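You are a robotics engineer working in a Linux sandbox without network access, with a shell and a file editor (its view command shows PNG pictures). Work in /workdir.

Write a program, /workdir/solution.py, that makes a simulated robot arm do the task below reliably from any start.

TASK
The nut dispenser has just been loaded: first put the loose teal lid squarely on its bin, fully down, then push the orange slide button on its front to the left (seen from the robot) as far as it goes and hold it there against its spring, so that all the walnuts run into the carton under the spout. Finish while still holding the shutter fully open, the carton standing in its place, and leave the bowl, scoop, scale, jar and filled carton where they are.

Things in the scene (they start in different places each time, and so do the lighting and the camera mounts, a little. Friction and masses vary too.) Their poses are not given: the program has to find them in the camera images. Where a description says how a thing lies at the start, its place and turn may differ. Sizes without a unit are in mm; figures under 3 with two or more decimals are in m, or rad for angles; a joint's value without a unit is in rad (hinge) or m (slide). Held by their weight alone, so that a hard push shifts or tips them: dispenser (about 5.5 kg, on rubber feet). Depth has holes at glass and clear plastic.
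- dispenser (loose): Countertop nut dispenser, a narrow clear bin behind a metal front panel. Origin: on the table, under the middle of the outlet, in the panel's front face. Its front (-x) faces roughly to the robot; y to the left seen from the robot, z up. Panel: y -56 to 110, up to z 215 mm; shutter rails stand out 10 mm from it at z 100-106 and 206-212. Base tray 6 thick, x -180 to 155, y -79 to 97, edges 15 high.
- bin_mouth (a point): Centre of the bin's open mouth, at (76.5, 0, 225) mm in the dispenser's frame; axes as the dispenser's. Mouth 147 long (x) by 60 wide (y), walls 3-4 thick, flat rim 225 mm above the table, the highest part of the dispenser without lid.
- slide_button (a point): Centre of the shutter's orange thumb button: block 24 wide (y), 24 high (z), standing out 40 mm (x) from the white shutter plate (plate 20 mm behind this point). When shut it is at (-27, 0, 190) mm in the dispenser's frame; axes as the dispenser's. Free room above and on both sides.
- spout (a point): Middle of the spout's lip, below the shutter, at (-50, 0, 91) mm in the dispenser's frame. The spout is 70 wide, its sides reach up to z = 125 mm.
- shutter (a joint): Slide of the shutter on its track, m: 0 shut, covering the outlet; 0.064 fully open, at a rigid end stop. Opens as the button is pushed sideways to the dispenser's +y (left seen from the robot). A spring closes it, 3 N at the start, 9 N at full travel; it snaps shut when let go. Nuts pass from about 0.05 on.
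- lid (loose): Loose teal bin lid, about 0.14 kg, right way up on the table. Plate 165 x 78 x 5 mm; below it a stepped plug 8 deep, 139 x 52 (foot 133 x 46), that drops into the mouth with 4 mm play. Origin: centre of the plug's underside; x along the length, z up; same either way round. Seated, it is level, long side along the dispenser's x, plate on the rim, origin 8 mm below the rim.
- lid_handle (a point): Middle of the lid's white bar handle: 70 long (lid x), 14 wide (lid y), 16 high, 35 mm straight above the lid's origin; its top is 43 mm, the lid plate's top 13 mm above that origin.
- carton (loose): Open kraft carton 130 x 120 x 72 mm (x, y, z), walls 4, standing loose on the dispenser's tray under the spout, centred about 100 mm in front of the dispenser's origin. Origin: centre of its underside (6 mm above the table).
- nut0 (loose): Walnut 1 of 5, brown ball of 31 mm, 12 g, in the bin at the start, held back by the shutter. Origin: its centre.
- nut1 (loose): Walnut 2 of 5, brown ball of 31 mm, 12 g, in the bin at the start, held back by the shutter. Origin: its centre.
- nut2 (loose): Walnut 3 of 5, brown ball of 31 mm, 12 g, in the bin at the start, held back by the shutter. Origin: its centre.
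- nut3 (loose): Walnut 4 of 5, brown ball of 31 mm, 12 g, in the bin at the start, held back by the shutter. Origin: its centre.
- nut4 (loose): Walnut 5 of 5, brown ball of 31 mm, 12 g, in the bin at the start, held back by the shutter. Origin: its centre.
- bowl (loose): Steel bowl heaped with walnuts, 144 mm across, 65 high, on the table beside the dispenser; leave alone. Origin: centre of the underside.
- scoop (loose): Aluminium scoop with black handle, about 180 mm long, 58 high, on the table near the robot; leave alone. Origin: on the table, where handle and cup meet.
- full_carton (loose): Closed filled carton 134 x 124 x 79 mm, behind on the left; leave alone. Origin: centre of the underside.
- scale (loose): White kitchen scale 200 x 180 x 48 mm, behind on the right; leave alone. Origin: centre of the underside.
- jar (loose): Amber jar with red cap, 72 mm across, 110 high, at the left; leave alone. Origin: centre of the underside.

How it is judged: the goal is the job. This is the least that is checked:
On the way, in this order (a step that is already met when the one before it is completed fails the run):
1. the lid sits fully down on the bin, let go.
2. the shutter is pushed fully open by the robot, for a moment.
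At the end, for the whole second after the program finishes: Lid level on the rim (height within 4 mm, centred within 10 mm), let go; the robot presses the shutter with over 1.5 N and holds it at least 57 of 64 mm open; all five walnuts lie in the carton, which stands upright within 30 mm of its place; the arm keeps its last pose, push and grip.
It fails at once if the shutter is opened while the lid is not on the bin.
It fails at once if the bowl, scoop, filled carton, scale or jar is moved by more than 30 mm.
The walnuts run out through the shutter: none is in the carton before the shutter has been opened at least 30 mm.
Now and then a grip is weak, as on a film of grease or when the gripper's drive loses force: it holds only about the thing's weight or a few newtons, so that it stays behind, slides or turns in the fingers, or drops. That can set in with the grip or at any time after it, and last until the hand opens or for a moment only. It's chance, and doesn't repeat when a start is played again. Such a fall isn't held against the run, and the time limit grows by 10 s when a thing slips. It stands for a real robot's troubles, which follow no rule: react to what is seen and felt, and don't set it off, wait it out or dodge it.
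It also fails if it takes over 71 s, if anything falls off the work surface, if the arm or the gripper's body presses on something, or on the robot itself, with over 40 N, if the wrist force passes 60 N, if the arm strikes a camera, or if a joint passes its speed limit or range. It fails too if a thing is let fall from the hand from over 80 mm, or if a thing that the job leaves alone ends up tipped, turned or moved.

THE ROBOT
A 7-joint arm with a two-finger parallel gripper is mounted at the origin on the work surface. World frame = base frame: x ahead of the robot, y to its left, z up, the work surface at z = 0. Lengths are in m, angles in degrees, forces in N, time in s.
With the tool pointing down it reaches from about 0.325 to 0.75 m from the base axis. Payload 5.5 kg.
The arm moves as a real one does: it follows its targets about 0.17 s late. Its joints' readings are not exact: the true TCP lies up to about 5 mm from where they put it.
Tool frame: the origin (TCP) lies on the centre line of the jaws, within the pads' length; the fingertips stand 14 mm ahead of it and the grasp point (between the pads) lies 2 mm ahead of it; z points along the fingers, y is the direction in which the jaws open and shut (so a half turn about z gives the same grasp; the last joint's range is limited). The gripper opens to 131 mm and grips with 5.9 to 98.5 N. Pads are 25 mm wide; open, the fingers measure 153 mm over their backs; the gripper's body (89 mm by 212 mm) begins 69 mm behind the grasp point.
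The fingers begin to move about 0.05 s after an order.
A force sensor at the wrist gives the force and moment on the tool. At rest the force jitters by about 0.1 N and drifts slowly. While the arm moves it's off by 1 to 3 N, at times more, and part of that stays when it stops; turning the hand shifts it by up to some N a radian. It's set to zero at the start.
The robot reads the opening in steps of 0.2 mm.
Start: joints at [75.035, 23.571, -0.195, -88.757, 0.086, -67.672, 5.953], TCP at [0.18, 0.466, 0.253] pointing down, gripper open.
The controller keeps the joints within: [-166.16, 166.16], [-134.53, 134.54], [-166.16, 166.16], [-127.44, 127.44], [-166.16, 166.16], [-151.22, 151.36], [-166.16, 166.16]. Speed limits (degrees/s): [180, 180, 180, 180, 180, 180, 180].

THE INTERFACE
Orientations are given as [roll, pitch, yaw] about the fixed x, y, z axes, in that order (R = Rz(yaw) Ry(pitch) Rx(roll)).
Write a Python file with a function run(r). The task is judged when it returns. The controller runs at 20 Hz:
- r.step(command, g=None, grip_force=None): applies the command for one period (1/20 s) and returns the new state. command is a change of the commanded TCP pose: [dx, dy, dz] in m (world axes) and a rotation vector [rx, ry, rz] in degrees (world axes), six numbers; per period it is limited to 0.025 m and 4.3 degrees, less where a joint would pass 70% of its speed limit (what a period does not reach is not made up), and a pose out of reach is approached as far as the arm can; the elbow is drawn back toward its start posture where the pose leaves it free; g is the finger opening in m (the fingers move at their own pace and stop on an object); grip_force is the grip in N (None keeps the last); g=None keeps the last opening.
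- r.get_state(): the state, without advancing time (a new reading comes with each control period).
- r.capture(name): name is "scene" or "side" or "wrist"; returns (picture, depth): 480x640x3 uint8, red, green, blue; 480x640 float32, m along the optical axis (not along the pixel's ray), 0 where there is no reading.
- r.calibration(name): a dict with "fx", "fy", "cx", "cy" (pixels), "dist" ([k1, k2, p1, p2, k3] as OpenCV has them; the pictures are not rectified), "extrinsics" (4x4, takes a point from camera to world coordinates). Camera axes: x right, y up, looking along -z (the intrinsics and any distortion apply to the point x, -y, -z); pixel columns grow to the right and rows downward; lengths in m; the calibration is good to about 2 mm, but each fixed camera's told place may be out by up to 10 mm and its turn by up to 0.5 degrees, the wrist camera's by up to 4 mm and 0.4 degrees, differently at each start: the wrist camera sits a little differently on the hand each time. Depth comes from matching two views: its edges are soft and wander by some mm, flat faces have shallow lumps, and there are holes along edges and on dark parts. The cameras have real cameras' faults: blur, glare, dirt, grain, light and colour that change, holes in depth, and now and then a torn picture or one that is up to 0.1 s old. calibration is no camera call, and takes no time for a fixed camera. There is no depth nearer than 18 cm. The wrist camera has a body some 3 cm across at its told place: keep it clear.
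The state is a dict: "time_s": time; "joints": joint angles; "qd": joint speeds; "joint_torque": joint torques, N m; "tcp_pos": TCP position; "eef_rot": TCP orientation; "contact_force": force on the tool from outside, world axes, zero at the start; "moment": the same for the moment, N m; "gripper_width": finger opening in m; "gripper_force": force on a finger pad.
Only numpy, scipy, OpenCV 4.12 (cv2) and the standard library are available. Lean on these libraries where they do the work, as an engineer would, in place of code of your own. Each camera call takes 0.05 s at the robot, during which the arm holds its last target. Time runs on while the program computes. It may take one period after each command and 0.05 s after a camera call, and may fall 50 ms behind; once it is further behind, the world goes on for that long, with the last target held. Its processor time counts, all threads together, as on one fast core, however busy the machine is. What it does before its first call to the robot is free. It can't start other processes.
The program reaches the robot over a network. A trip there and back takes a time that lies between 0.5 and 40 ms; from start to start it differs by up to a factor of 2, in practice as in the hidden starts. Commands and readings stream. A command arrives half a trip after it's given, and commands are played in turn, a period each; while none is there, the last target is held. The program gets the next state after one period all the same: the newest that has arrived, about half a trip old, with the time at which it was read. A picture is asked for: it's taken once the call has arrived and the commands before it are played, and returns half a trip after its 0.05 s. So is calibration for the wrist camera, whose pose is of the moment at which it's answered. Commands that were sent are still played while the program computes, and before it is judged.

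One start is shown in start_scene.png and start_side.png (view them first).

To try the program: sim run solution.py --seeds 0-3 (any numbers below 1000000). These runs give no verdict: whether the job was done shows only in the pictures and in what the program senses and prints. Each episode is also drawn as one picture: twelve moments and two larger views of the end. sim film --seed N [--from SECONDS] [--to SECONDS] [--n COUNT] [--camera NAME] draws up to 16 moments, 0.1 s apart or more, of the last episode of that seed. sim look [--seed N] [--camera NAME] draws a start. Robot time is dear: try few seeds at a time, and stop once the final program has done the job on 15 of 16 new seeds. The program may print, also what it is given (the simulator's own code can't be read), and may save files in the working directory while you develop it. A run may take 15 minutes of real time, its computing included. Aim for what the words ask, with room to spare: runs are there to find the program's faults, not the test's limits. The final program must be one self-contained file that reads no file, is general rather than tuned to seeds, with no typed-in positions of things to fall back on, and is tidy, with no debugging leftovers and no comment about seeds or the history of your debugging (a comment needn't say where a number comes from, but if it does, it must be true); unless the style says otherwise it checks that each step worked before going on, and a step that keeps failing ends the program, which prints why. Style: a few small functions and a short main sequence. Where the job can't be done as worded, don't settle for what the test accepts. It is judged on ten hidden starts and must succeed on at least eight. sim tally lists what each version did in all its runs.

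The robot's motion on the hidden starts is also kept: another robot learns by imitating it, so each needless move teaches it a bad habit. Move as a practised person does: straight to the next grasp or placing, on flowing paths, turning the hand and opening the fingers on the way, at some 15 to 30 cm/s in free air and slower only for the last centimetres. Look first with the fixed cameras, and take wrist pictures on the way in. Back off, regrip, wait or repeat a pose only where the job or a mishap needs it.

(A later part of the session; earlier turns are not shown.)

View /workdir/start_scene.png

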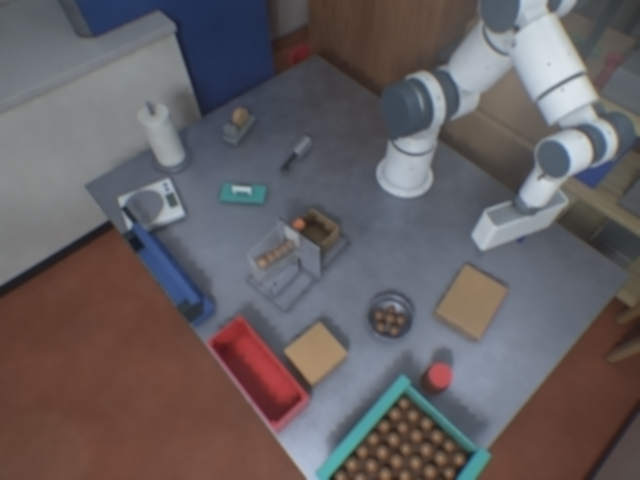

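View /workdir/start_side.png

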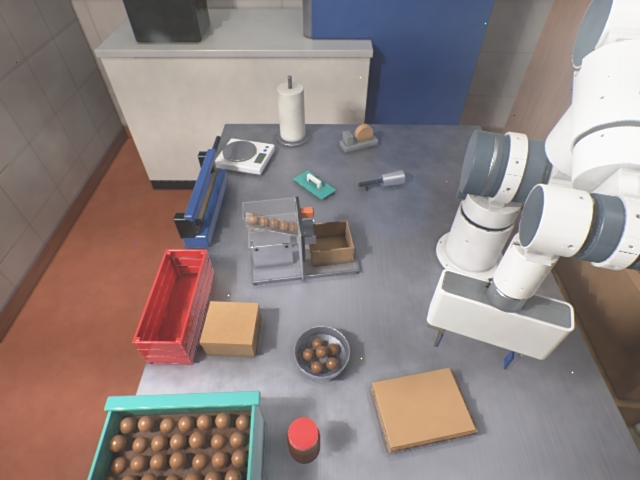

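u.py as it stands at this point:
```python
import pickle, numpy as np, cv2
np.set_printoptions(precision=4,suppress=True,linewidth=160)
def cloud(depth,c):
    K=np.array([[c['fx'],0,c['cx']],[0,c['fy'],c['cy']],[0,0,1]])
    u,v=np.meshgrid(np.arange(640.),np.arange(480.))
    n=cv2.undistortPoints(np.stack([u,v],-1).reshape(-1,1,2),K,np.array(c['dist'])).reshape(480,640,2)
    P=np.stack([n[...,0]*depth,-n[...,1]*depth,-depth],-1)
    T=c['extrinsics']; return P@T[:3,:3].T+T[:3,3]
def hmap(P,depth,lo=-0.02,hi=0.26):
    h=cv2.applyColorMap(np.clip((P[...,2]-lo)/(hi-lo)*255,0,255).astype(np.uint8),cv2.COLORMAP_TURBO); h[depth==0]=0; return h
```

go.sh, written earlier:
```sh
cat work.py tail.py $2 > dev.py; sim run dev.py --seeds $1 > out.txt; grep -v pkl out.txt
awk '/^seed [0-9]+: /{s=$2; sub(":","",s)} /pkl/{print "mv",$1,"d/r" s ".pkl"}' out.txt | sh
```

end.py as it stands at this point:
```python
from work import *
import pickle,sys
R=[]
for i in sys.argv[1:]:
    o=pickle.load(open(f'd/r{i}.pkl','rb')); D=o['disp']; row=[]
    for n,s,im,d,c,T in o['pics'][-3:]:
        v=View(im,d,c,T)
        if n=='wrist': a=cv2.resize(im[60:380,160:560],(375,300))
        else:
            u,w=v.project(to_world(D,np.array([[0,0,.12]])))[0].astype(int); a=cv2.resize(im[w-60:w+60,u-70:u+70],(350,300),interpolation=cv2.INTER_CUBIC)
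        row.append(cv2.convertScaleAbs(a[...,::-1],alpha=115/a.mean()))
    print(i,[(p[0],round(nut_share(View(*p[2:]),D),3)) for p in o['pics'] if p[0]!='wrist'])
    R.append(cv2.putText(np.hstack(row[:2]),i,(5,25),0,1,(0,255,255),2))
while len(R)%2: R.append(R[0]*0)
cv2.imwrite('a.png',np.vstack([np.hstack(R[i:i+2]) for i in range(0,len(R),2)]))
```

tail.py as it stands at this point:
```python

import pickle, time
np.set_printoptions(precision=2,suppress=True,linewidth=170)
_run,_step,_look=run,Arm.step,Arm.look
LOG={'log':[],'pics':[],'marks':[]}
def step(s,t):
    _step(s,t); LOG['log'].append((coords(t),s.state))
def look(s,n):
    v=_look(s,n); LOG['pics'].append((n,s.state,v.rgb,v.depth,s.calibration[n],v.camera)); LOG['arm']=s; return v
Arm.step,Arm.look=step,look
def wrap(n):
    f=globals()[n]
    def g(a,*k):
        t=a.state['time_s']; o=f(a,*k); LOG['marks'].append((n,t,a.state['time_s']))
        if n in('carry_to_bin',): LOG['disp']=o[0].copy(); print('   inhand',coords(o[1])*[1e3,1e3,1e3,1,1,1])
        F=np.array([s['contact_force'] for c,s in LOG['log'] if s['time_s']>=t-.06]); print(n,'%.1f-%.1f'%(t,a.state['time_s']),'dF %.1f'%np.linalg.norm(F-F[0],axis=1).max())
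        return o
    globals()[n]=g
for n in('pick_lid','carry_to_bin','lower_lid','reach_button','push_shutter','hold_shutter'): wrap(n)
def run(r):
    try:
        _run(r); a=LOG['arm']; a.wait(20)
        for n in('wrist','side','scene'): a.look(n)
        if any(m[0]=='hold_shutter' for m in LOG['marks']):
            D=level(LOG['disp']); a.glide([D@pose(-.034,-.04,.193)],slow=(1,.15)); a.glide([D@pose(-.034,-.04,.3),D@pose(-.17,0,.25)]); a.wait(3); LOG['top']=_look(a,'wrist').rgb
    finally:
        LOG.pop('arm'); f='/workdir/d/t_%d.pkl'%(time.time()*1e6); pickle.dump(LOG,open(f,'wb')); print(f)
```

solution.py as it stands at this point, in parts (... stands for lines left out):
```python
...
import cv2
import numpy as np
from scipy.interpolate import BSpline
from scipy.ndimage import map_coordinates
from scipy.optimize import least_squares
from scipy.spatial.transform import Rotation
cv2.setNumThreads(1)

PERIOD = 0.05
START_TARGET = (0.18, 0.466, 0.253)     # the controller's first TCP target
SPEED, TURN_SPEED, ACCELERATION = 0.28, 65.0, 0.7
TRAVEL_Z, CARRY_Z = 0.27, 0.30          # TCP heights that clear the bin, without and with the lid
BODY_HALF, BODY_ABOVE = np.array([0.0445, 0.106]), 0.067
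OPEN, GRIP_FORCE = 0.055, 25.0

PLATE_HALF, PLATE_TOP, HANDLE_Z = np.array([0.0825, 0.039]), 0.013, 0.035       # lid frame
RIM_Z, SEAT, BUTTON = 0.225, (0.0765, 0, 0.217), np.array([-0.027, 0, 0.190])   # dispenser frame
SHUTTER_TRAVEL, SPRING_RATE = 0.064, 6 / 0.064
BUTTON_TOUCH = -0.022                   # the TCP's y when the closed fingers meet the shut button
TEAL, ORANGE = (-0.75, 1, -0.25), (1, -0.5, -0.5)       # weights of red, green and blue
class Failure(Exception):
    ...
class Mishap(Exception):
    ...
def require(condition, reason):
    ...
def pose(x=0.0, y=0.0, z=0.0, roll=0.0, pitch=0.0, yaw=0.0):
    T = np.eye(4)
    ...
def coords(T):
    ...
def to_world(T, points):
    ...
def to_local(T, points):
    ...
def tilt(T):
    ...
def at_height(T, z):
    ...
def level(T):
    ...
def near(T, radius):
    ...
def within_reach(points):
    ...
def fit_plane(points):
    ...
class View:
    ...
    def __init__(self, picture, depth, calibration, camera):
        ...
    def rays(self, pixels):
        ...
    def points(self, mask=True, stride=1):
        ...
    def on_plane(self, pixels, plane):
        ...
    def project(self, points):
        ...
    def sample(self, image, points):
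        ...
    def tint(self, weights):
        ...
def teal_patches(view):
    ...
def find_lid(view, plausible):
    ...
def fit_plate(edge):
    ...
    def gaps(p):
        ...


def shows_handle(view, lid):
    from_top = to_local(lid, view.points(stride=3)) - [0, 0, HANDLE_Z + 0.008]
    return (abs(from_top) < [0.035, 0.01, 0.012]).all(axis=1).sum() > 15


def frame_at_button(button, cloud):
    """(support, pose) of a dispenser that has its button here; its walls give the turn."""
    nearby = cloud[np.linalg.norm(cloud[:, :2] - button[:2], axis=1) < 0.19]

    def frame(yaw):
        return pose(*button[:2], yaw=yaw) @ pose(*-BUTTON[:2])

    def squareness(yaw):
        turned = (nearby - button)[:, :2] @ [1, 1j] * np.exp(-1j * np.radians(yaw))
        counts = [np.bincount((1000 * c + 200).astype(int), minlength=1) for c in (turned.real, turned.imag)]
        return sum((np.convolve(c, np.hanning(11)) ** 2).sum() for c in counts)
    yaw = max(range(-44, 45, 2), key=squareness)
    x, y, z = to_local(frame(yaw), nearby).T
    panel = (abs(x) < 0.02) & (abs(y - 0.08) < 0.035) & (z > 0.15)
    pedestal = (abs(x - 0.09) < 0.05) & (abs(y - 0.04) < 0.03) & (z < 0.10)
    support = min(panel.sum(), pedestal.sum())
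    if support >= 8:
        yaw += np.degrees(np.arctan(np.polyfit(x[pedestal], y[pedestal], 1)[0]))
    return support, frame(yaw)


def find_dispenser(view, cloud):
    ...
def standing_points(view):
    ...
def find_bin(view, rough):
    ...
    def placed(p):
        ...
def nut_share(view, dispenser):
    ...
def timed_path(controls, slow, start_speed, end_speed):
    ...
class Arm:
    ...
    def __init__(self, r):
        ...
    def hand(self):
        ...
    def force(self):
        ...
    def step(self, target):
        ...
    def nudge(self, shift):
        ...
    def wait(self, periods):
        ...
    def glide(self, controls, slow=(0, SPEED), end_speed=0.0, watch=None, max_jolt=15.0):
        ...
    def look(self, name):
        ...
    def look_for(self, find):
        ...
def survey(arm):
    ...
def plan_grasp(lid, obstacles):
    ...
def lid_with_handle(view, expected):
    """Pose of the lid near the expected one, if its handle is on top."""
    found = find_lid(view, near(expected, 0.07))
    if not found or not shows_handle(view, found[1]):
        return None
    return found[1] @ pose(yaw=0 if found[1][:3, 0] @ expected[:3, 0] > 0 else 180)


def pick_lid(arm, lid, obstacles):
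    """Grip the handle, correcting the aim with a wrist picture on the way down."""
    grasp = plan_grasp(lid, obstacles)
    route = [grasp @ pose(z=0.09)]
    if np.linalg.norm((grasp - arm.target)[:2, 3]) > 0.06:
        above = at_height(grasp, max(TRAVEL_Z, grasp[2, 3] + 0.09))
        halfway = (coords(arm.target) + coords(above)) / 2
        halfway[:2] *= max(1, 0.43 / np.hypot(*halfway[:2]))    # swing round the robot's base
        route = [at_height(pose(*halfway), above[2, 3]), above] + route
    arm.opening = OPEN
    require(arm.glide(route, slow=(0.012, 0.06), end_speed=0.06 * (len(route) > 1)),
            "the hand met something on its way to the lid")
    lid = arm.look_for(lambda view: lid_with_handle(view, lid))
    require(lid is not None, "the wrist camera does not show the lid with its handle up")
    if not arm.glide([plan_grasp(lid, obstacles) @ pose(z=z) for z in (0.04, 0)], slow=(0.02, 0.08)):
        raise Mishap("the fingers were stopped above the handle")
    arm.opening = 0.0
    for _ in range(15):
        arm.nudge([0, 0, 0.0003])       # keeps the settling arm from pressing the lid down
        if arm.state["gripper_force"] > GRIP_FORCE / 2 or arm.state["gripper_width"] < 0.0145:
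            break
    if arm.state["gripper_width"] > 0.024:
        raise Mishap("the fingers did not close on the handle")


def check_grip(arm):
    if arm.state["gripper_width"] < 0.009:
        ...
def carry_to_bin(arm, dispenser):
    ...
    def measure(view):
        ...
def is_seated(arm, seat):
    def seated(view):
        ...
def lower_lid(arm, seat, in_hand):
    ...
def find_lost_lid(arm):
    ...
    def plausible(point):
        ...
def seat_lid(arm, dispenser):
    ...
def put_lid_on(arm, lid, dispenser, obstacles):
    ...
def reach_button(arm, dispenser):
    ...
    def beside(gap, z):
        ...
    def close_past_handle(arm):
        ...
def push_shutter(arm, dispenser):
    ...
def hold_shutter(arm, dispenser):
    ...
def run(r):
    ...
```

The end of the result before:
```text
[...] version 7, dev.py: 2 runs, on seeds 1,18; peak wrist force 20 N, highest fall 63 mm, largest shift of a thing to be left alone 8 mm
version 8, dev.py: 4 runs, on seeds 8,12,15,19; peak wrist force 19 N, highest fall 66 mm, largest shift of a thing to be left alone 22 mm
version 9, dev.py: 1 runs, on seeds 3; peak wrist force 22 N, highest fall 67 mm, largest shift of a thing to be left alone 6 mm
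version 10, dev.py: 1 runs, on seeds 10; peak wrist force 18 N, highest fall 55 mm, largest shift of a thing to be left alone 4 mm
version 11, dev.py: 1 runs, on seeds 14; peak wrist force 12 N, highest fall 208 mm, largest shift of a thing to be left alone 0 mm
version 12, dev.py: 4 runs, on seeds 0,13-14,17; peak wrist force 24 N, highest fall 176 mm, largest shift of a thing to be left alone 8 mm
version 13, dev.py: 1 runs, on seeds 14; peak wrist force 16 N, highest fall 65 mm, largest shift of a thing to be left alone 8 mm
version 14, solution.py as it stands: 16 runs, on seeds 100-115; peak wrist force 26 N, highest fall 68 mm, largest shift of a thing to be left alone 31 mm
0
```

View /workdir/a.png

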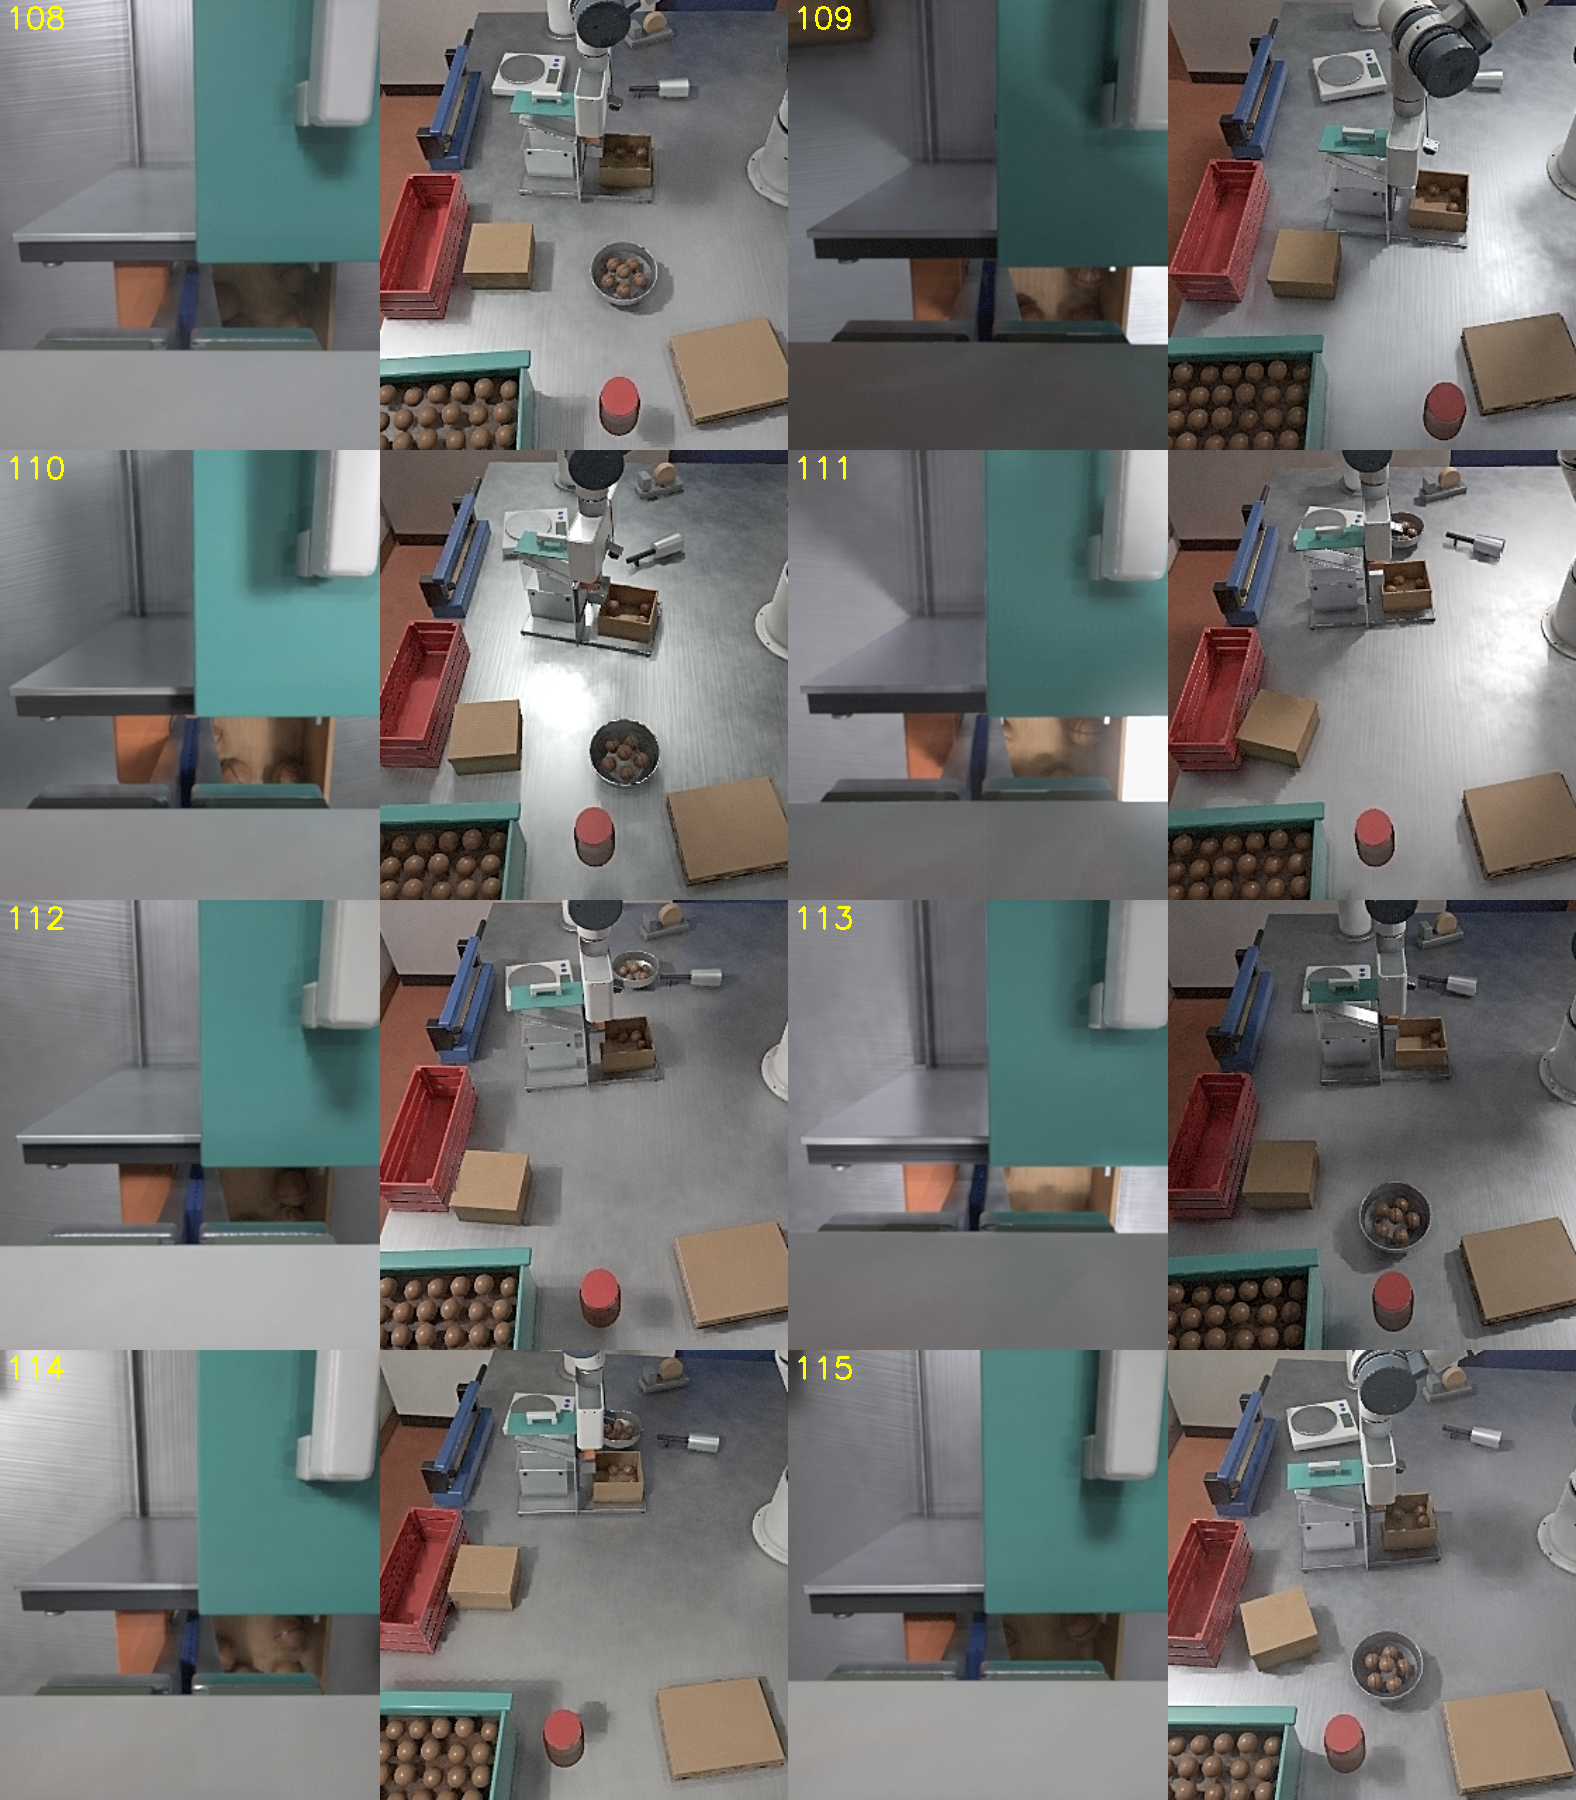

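```bash
cd /workdir; cat > diff.py <<'E'
import cv2,numpy as np,glob,sys
t=[]
for f in sys.argv[1:]:
    a=cv2.imread(f); A=a[35:125,65:175]; B=a[485:575,965:1075]
    t.append(cv2.putText(cv2.resize(np.hstack([A,B]),None,fx=4,fy=4,interpolation=cv2.INTER_CUBIC),f.split('_')[-1],(5,28),0,1,(0,255,255),2))
if len(t)%2:t.append(t[0]*0)
cv2.imwrite('a.png',np.vstack([np.hstack(t[i:i+2]) for i in range(0,len(t),2)]))
E
python3 diff.py pics/film_50_10[0467].png pics/film_58_{108,110,113,115}.png
python3 - <<'E'
from u import *
A=[];B=[];C=[]
for i in (2,8,12):
    o=pickle.load(open(f'd/r{i}.pkl','rb')); n,s,im,d,c,T=o['pics'][2]; c=dict(c,extrinsics=T)
    A.append(im[:400,:,::-1]); B.append(hmap(cloud(d,c),d,-.01,.07)[:400])
    C.append(np.vstack([cv2.resize(o['pics'][0][2][150:220,310:438,::-1],None,fx=5,fy=5,interpolation=cv2.INTER_CUBIC),cv2.resize(o['pics'][1][2][130:200,220:348,::-1],None,fx=5,fy=5,interpolation=cv2.INTER_CUBIC)]))
cv2.imwrite('b.png',np.vstack([np.hstack(x) for x in (A,B,C)]))
E
```

View /workdir/a.png

View /workdir/b.png

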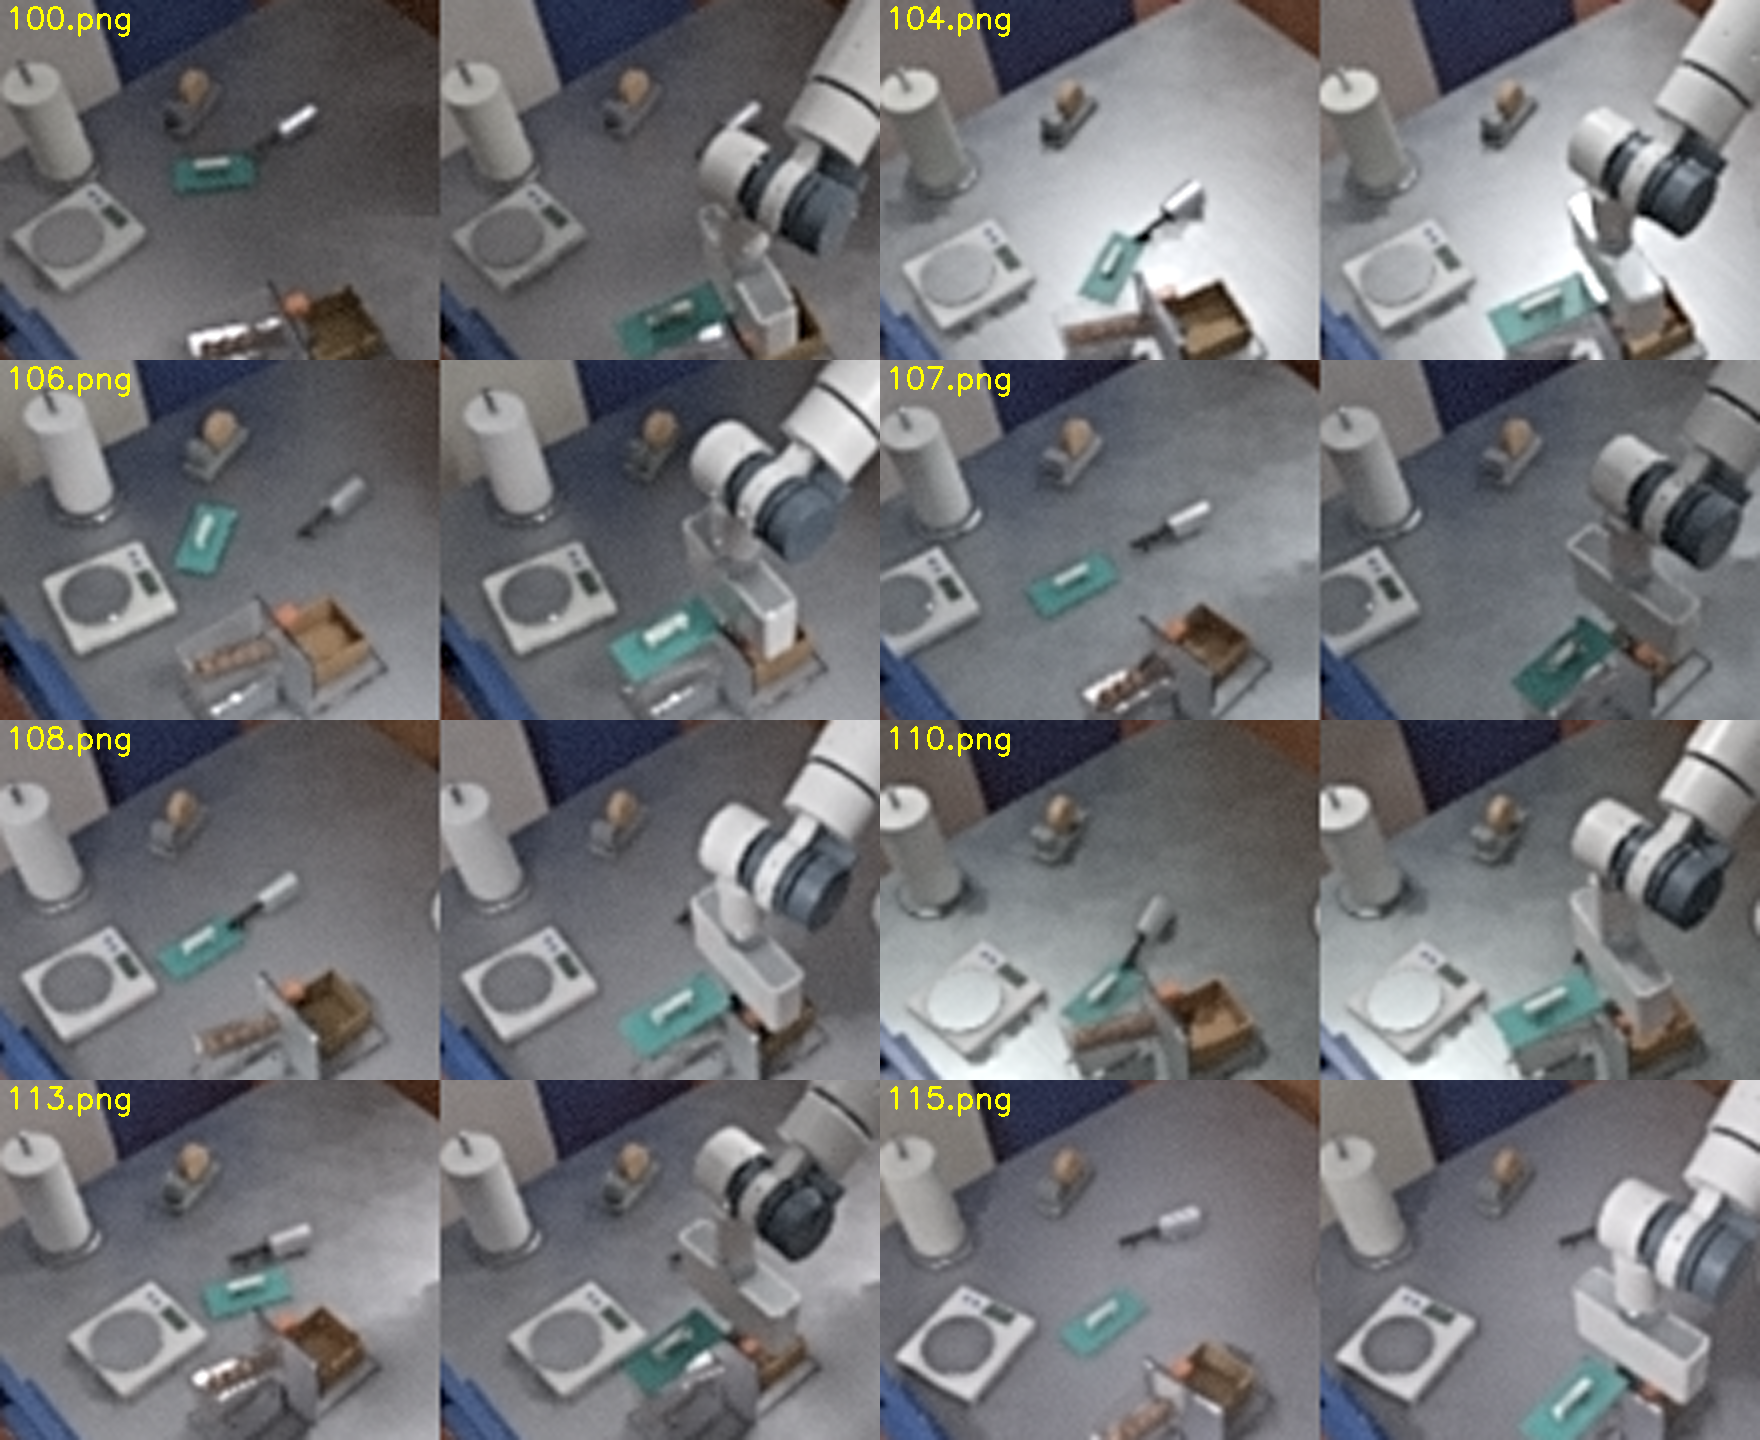

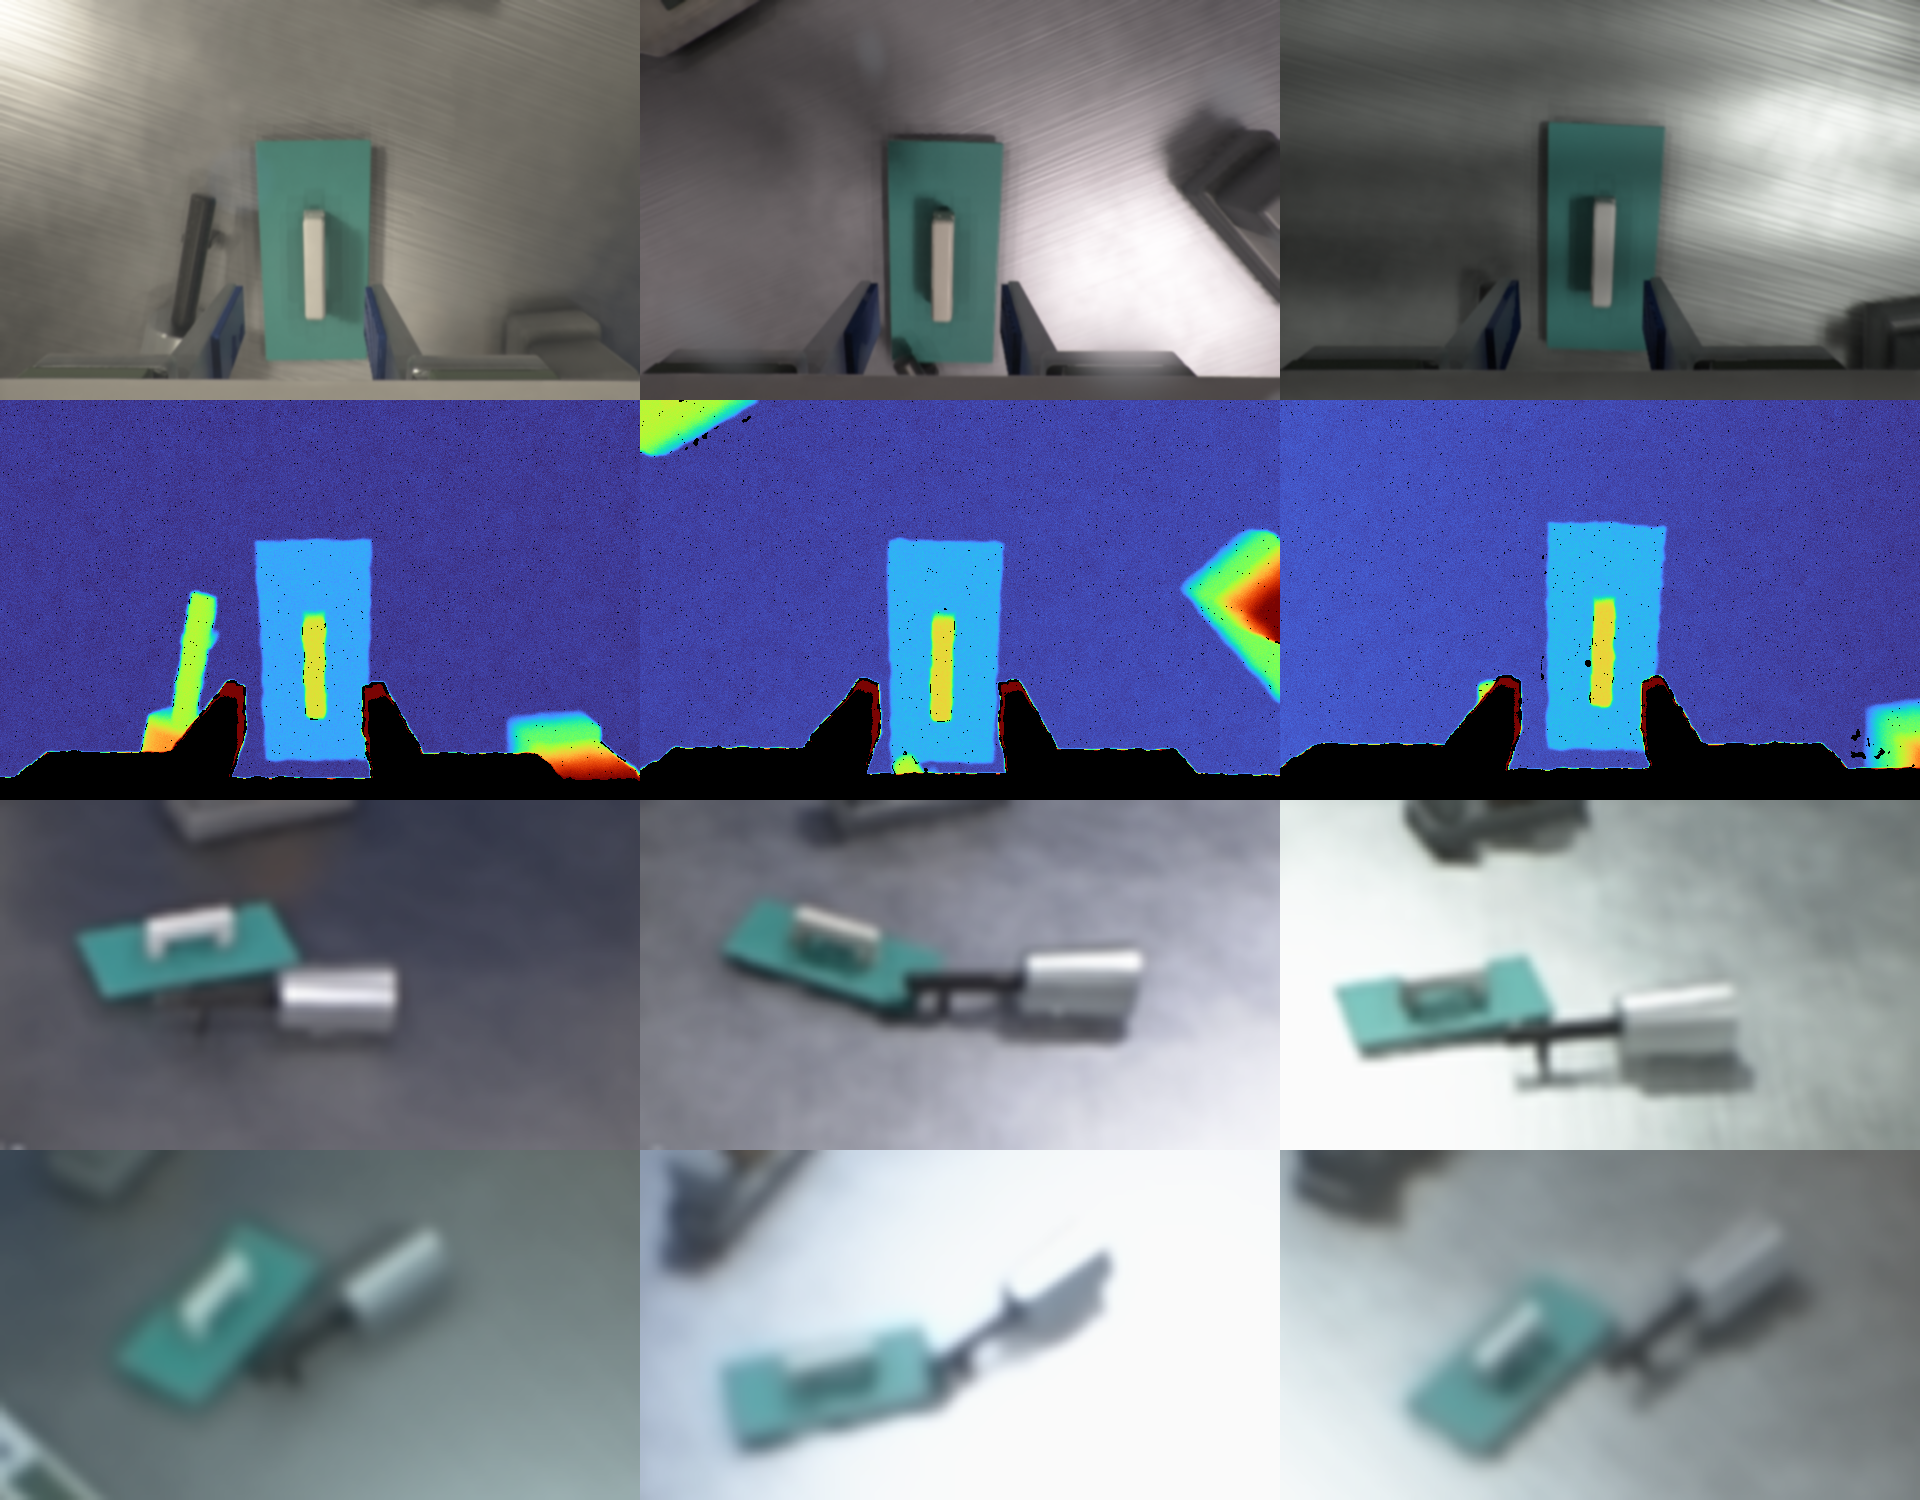

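```bash
cd /workdir; python3 - <<'E'
s=open('work.py').read()
def rep(a,b):
    global s
    assert a in s,a
    s=s.replace(a,b)
rep("OPEN, GRIP_FORCE = 0.055, 25.0","OPEN, OPEN_TO_LOOK, GRIP_FORCE = 0.055, 0.10, 25.0")
rep("def frame_at_button",'''def way_out(view, lid):
    """The shortest slide (world x, y) after which the lid can rise without catching a neighbour."""
    def gaps(xy):
        beyond = abs(xy) - PLATE_HALF
        return np.linalg.norm(np.maximum(beyond, 0), axis=-1) + np.minimum(beyond.max(axis=-1), 0)
    hand = cv2.dilate(cv2.medianBlur((view.depth < 0.21).astype(np.uint8), 5), np.ones((7, 7), np.uint8))
    points = to_local(lid, view.points(hand == 0, stride=4))
    xy, z, gap = points[:, :2], points[:, 2], gaps(points[:, :2])
    foreign = (z > np.where(gap > 0.008, 0.008, PLATE_TOP + 0.007)) & (abs(xy) > [0.052, 0.018]).any(axis=1)
    xy = np.unique(np.round(xy[foreign & (gap < 0.05)] / 0.002), axis=0) * 0.002
    if tilt(lid) > 3 or np.sum(gaps(xy) < 0.008) < 2:
        return np.zeros(2)
    slides = np.mgrid[-7:8, -7:8].reshape(2, -1).T * 0.005
    midway, after = (gaps(xy - share * slides[:, None]) for share in (0.5, 1))
    harmless = (np.minimum(midway, after) >= np.minimum(gaps(xy) - 0.001, 0.005)).all(axis=1)
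    merit = 6 * np.minimum(after.min(axis=1), 0.012) - np.linalg.norm(slides, axis=1)
    k = np.argmax(np.where(harmless, merit, -1)); print('   slide', slides[k] * 1e3, 'gap', gaps(xy).min() * 1e3, after[k].min() * 1e3, len(xy)) #DBG
    return lid[:2, :2] @ slides[harmless][np.argmax(merit[harmless])]


def frame_at_button''')
rep('''"""Pose of the lid near the expected one, if its handle is on top."""''','''"""Pose of the lid near the expected one and its way out, if its handle is on top."""''')
rep('''    return found[1] @ pose(yaw=0 if found[1][:3, 0] @ expected[:3, 0] > 0 else 180)
''','''    lid = found[1] @ pose(yaw=0 if found[1][:3, 0] @ expected[:3, 0] > 0 else 180)
    return lid, way_out(view, lid)
''')
a=s.index("def pick_lid"); b=s.index("    if not arm.glide([plan_grasp")
s=s[:a]+'''def approach_lid(arm, lid, obstacles):
    """Come down towards the lid and measure it with the wrist camera on the way."""
    viewpoint = plan_grasp(lid, obstacles) @ pose(x=-0.025, z=0.11)
    route = [viewpoint]
    if np.linalg.norm((viewpoint - arm.target)[:2, 3]) > 0.07:
        above = at_height(viewpoint, max(TRAVEL_Z, viewpoint[2, 3]))
        halfway = (coords(arm.target) + coords(above)) / 2
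        halfway[:2] *= max(1, 0.43 / np.hypot(*halfway[:2]))    # swing round the robot's base
        route = [at_height(pose(*halfway), above[2, 3]), above, viewpoint]
    arm.opening = OPEN_TO_LOOK
    require(arm.glide(route, slow=(0.012, 0.06), end_speed=0.06 * (len(route) > 1)),
            "the hand met something on its way to the lid")
    measured = arm.look_for(lambda view: lid_with_handle(view, lid))
    require(measured, "the wrist camera does not show the lid with its handle up")
    return measured


def pick_lid(arm, lid, obstacles):
    """Grip the handle, and draw the lid out from under anything that overhangs it."""
    lid, slide = approach_lid(arm, lid, obstacles)
    arm.opening = OPEN
'''+s[b:]
rep("for z in (0.04, 0)]","for z in (0.06, 0.03, 0)]")
rep('''        raise Mishap("the fingers did not close on the handle")
''','''        raise Mishap("the fingers did not close on the handle")
    if slide.any():
        route = [pose(*share * slide, 0.003) @ arm.target for share in (0.2, 1)]
        require(arm.glide(route, slow=(1, 0.08), watch=check_grip), "the lid does not slide free")
''')
open('work.py','w').write(s)
s=open('tail.py').read()
s=s.replace("if any(m[0]=='hold_shutter' for m in LOG['marks']):","if 0:"); open('tail.py','w').write(s)
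E
cat > f4.py <<'E'
def reach_button(a,d): raise Failure('test ends after the lid')
E
sh go.sh 8,6,104,108,110 f4.py | grep -v -e fit -e peaks -e printed; sim tally | tail -1
cat > hv.py <<'E'
from u import *
import sys
A=[]
for i in sys.argv[1:]:
    o=pickle.load(open(f'd/r{i}.pkl','rb')); n,s,im,d,c,T=o['pics'][2]; c=dict(c,extrinsics=T)
    A.append(np.vstack([im[:400,130:510,::-1],hmap(cloud(d,c),d,-.01,.07)[:400,130:510]]))
cv2.imwrite('b.png',np.hstack(A))
E
python3 hv.py 8 6 104 108 110
```

View /workdir/b.png

```text
seed 8: ran (14.41 s, 0.1 s of it while the program computed)
       slide [25.  0.] gap -12.499999999999996 12.499999999999996 91
    pick_lid 0.1-5.9 dF 22.1
       inhand [ -0.92   1.47 -37.11  -0.02  -0.03  -0.33]
    carry_to_bin 5.9-9.2 dF 4.7
    lower_lid 9.2-11.7 dF 7.0
       seated? [ 0.07 -0.16 -0.4   0.06 -0.07  0.19]
    Stopped: test ends after the lid.
seed 6: ran (13.19 s, 0.11 s of it while the program computed)
    pick_lid 0.1-5.4 dF 4.6
       inhand [ -1.81  -0.69 -35.44   0.21  -0.11  -0.  ]
    carry_to_bin 5.4-8.2 dF 16.3
    lower_lid 8.2-10.5 dF 12.0
       seated? [ 0.37 -0.02 -0.47  0.09  0.02  0.07]
    Stopped: test ends after the lid.
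seed 104: ran (12.42 s, 0.1 s of it while the program computed)
       slide [35.  0.] gap -18.500000000000004 14.499999999999998 107
    pick_lid 0.1-5.7 dF 22.8
       inhand [ -2.89   1.04 -37.53   0.22  -0.06   0.15]
    carry_to_bin 5.7-7.6 dF 3.6
    lower_lid 7.6-9.7 dF 10.7
       seated? [-0.07  0.12  0.12  0.12  0.03  0.06]
    Stopped: test ends after the lid.
seed 108: ran (13.32 s, 0.13 s of it while the program computed)
       slide [30.  0.] gap -18.500000000000004 9.499999999999995 315
    pick_lid 0.1-5.8 dF 18.6
       inhand [ -0.59   0.59 -40.99   0.12  -0.14  -0.13]
    carry_to_bin 5.8-8.1 dF 4.0
    lower_lid 8.1-10.6 dF 6.5
       seated? [ 0.24  0.3  -0.15  0.18 -0.17  0.02]
    Stopped: test ends after the lid.
seed 110: ran (12.43 s, 0.1 s of it while the program computed)
       slide [35.  0.] gap -24.5 10.499999999999995 245
    pick_lid 0.1-5.7 dF 22.4
       inhand [ -0.96  -3.89 -43.45  -5.73  -0.06  -0.02]
    carry_to_bin 5.7-7.4 dF 3.0
    lower_lid 7.4-9.7 dF 11.3
       seated? [ 0.22  0.61 -0.07 -0.14 -0.32 -0.24]
    Stopped: test ends after the lid.
seed 6 drawn, picture: /workdir/pics/film_63_6.png
seed 8 drawn, picture: /workdir/pics/film_63_8.png
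seed 104 drawn, picture: /workdir/pics/film_63_104.png
seed 108 drawn, picture: /workdir/pics/film_63_108.png
seed 110 drawn, picture: /workdir/pics/film_63_110.png
5 run
version 15, dev.py: 5 runs, on seeds 6,8,104,108,110; peak wrist force 22 N, highest fall 0 mm, largest shift of a thing to be left alone 0 mm
```

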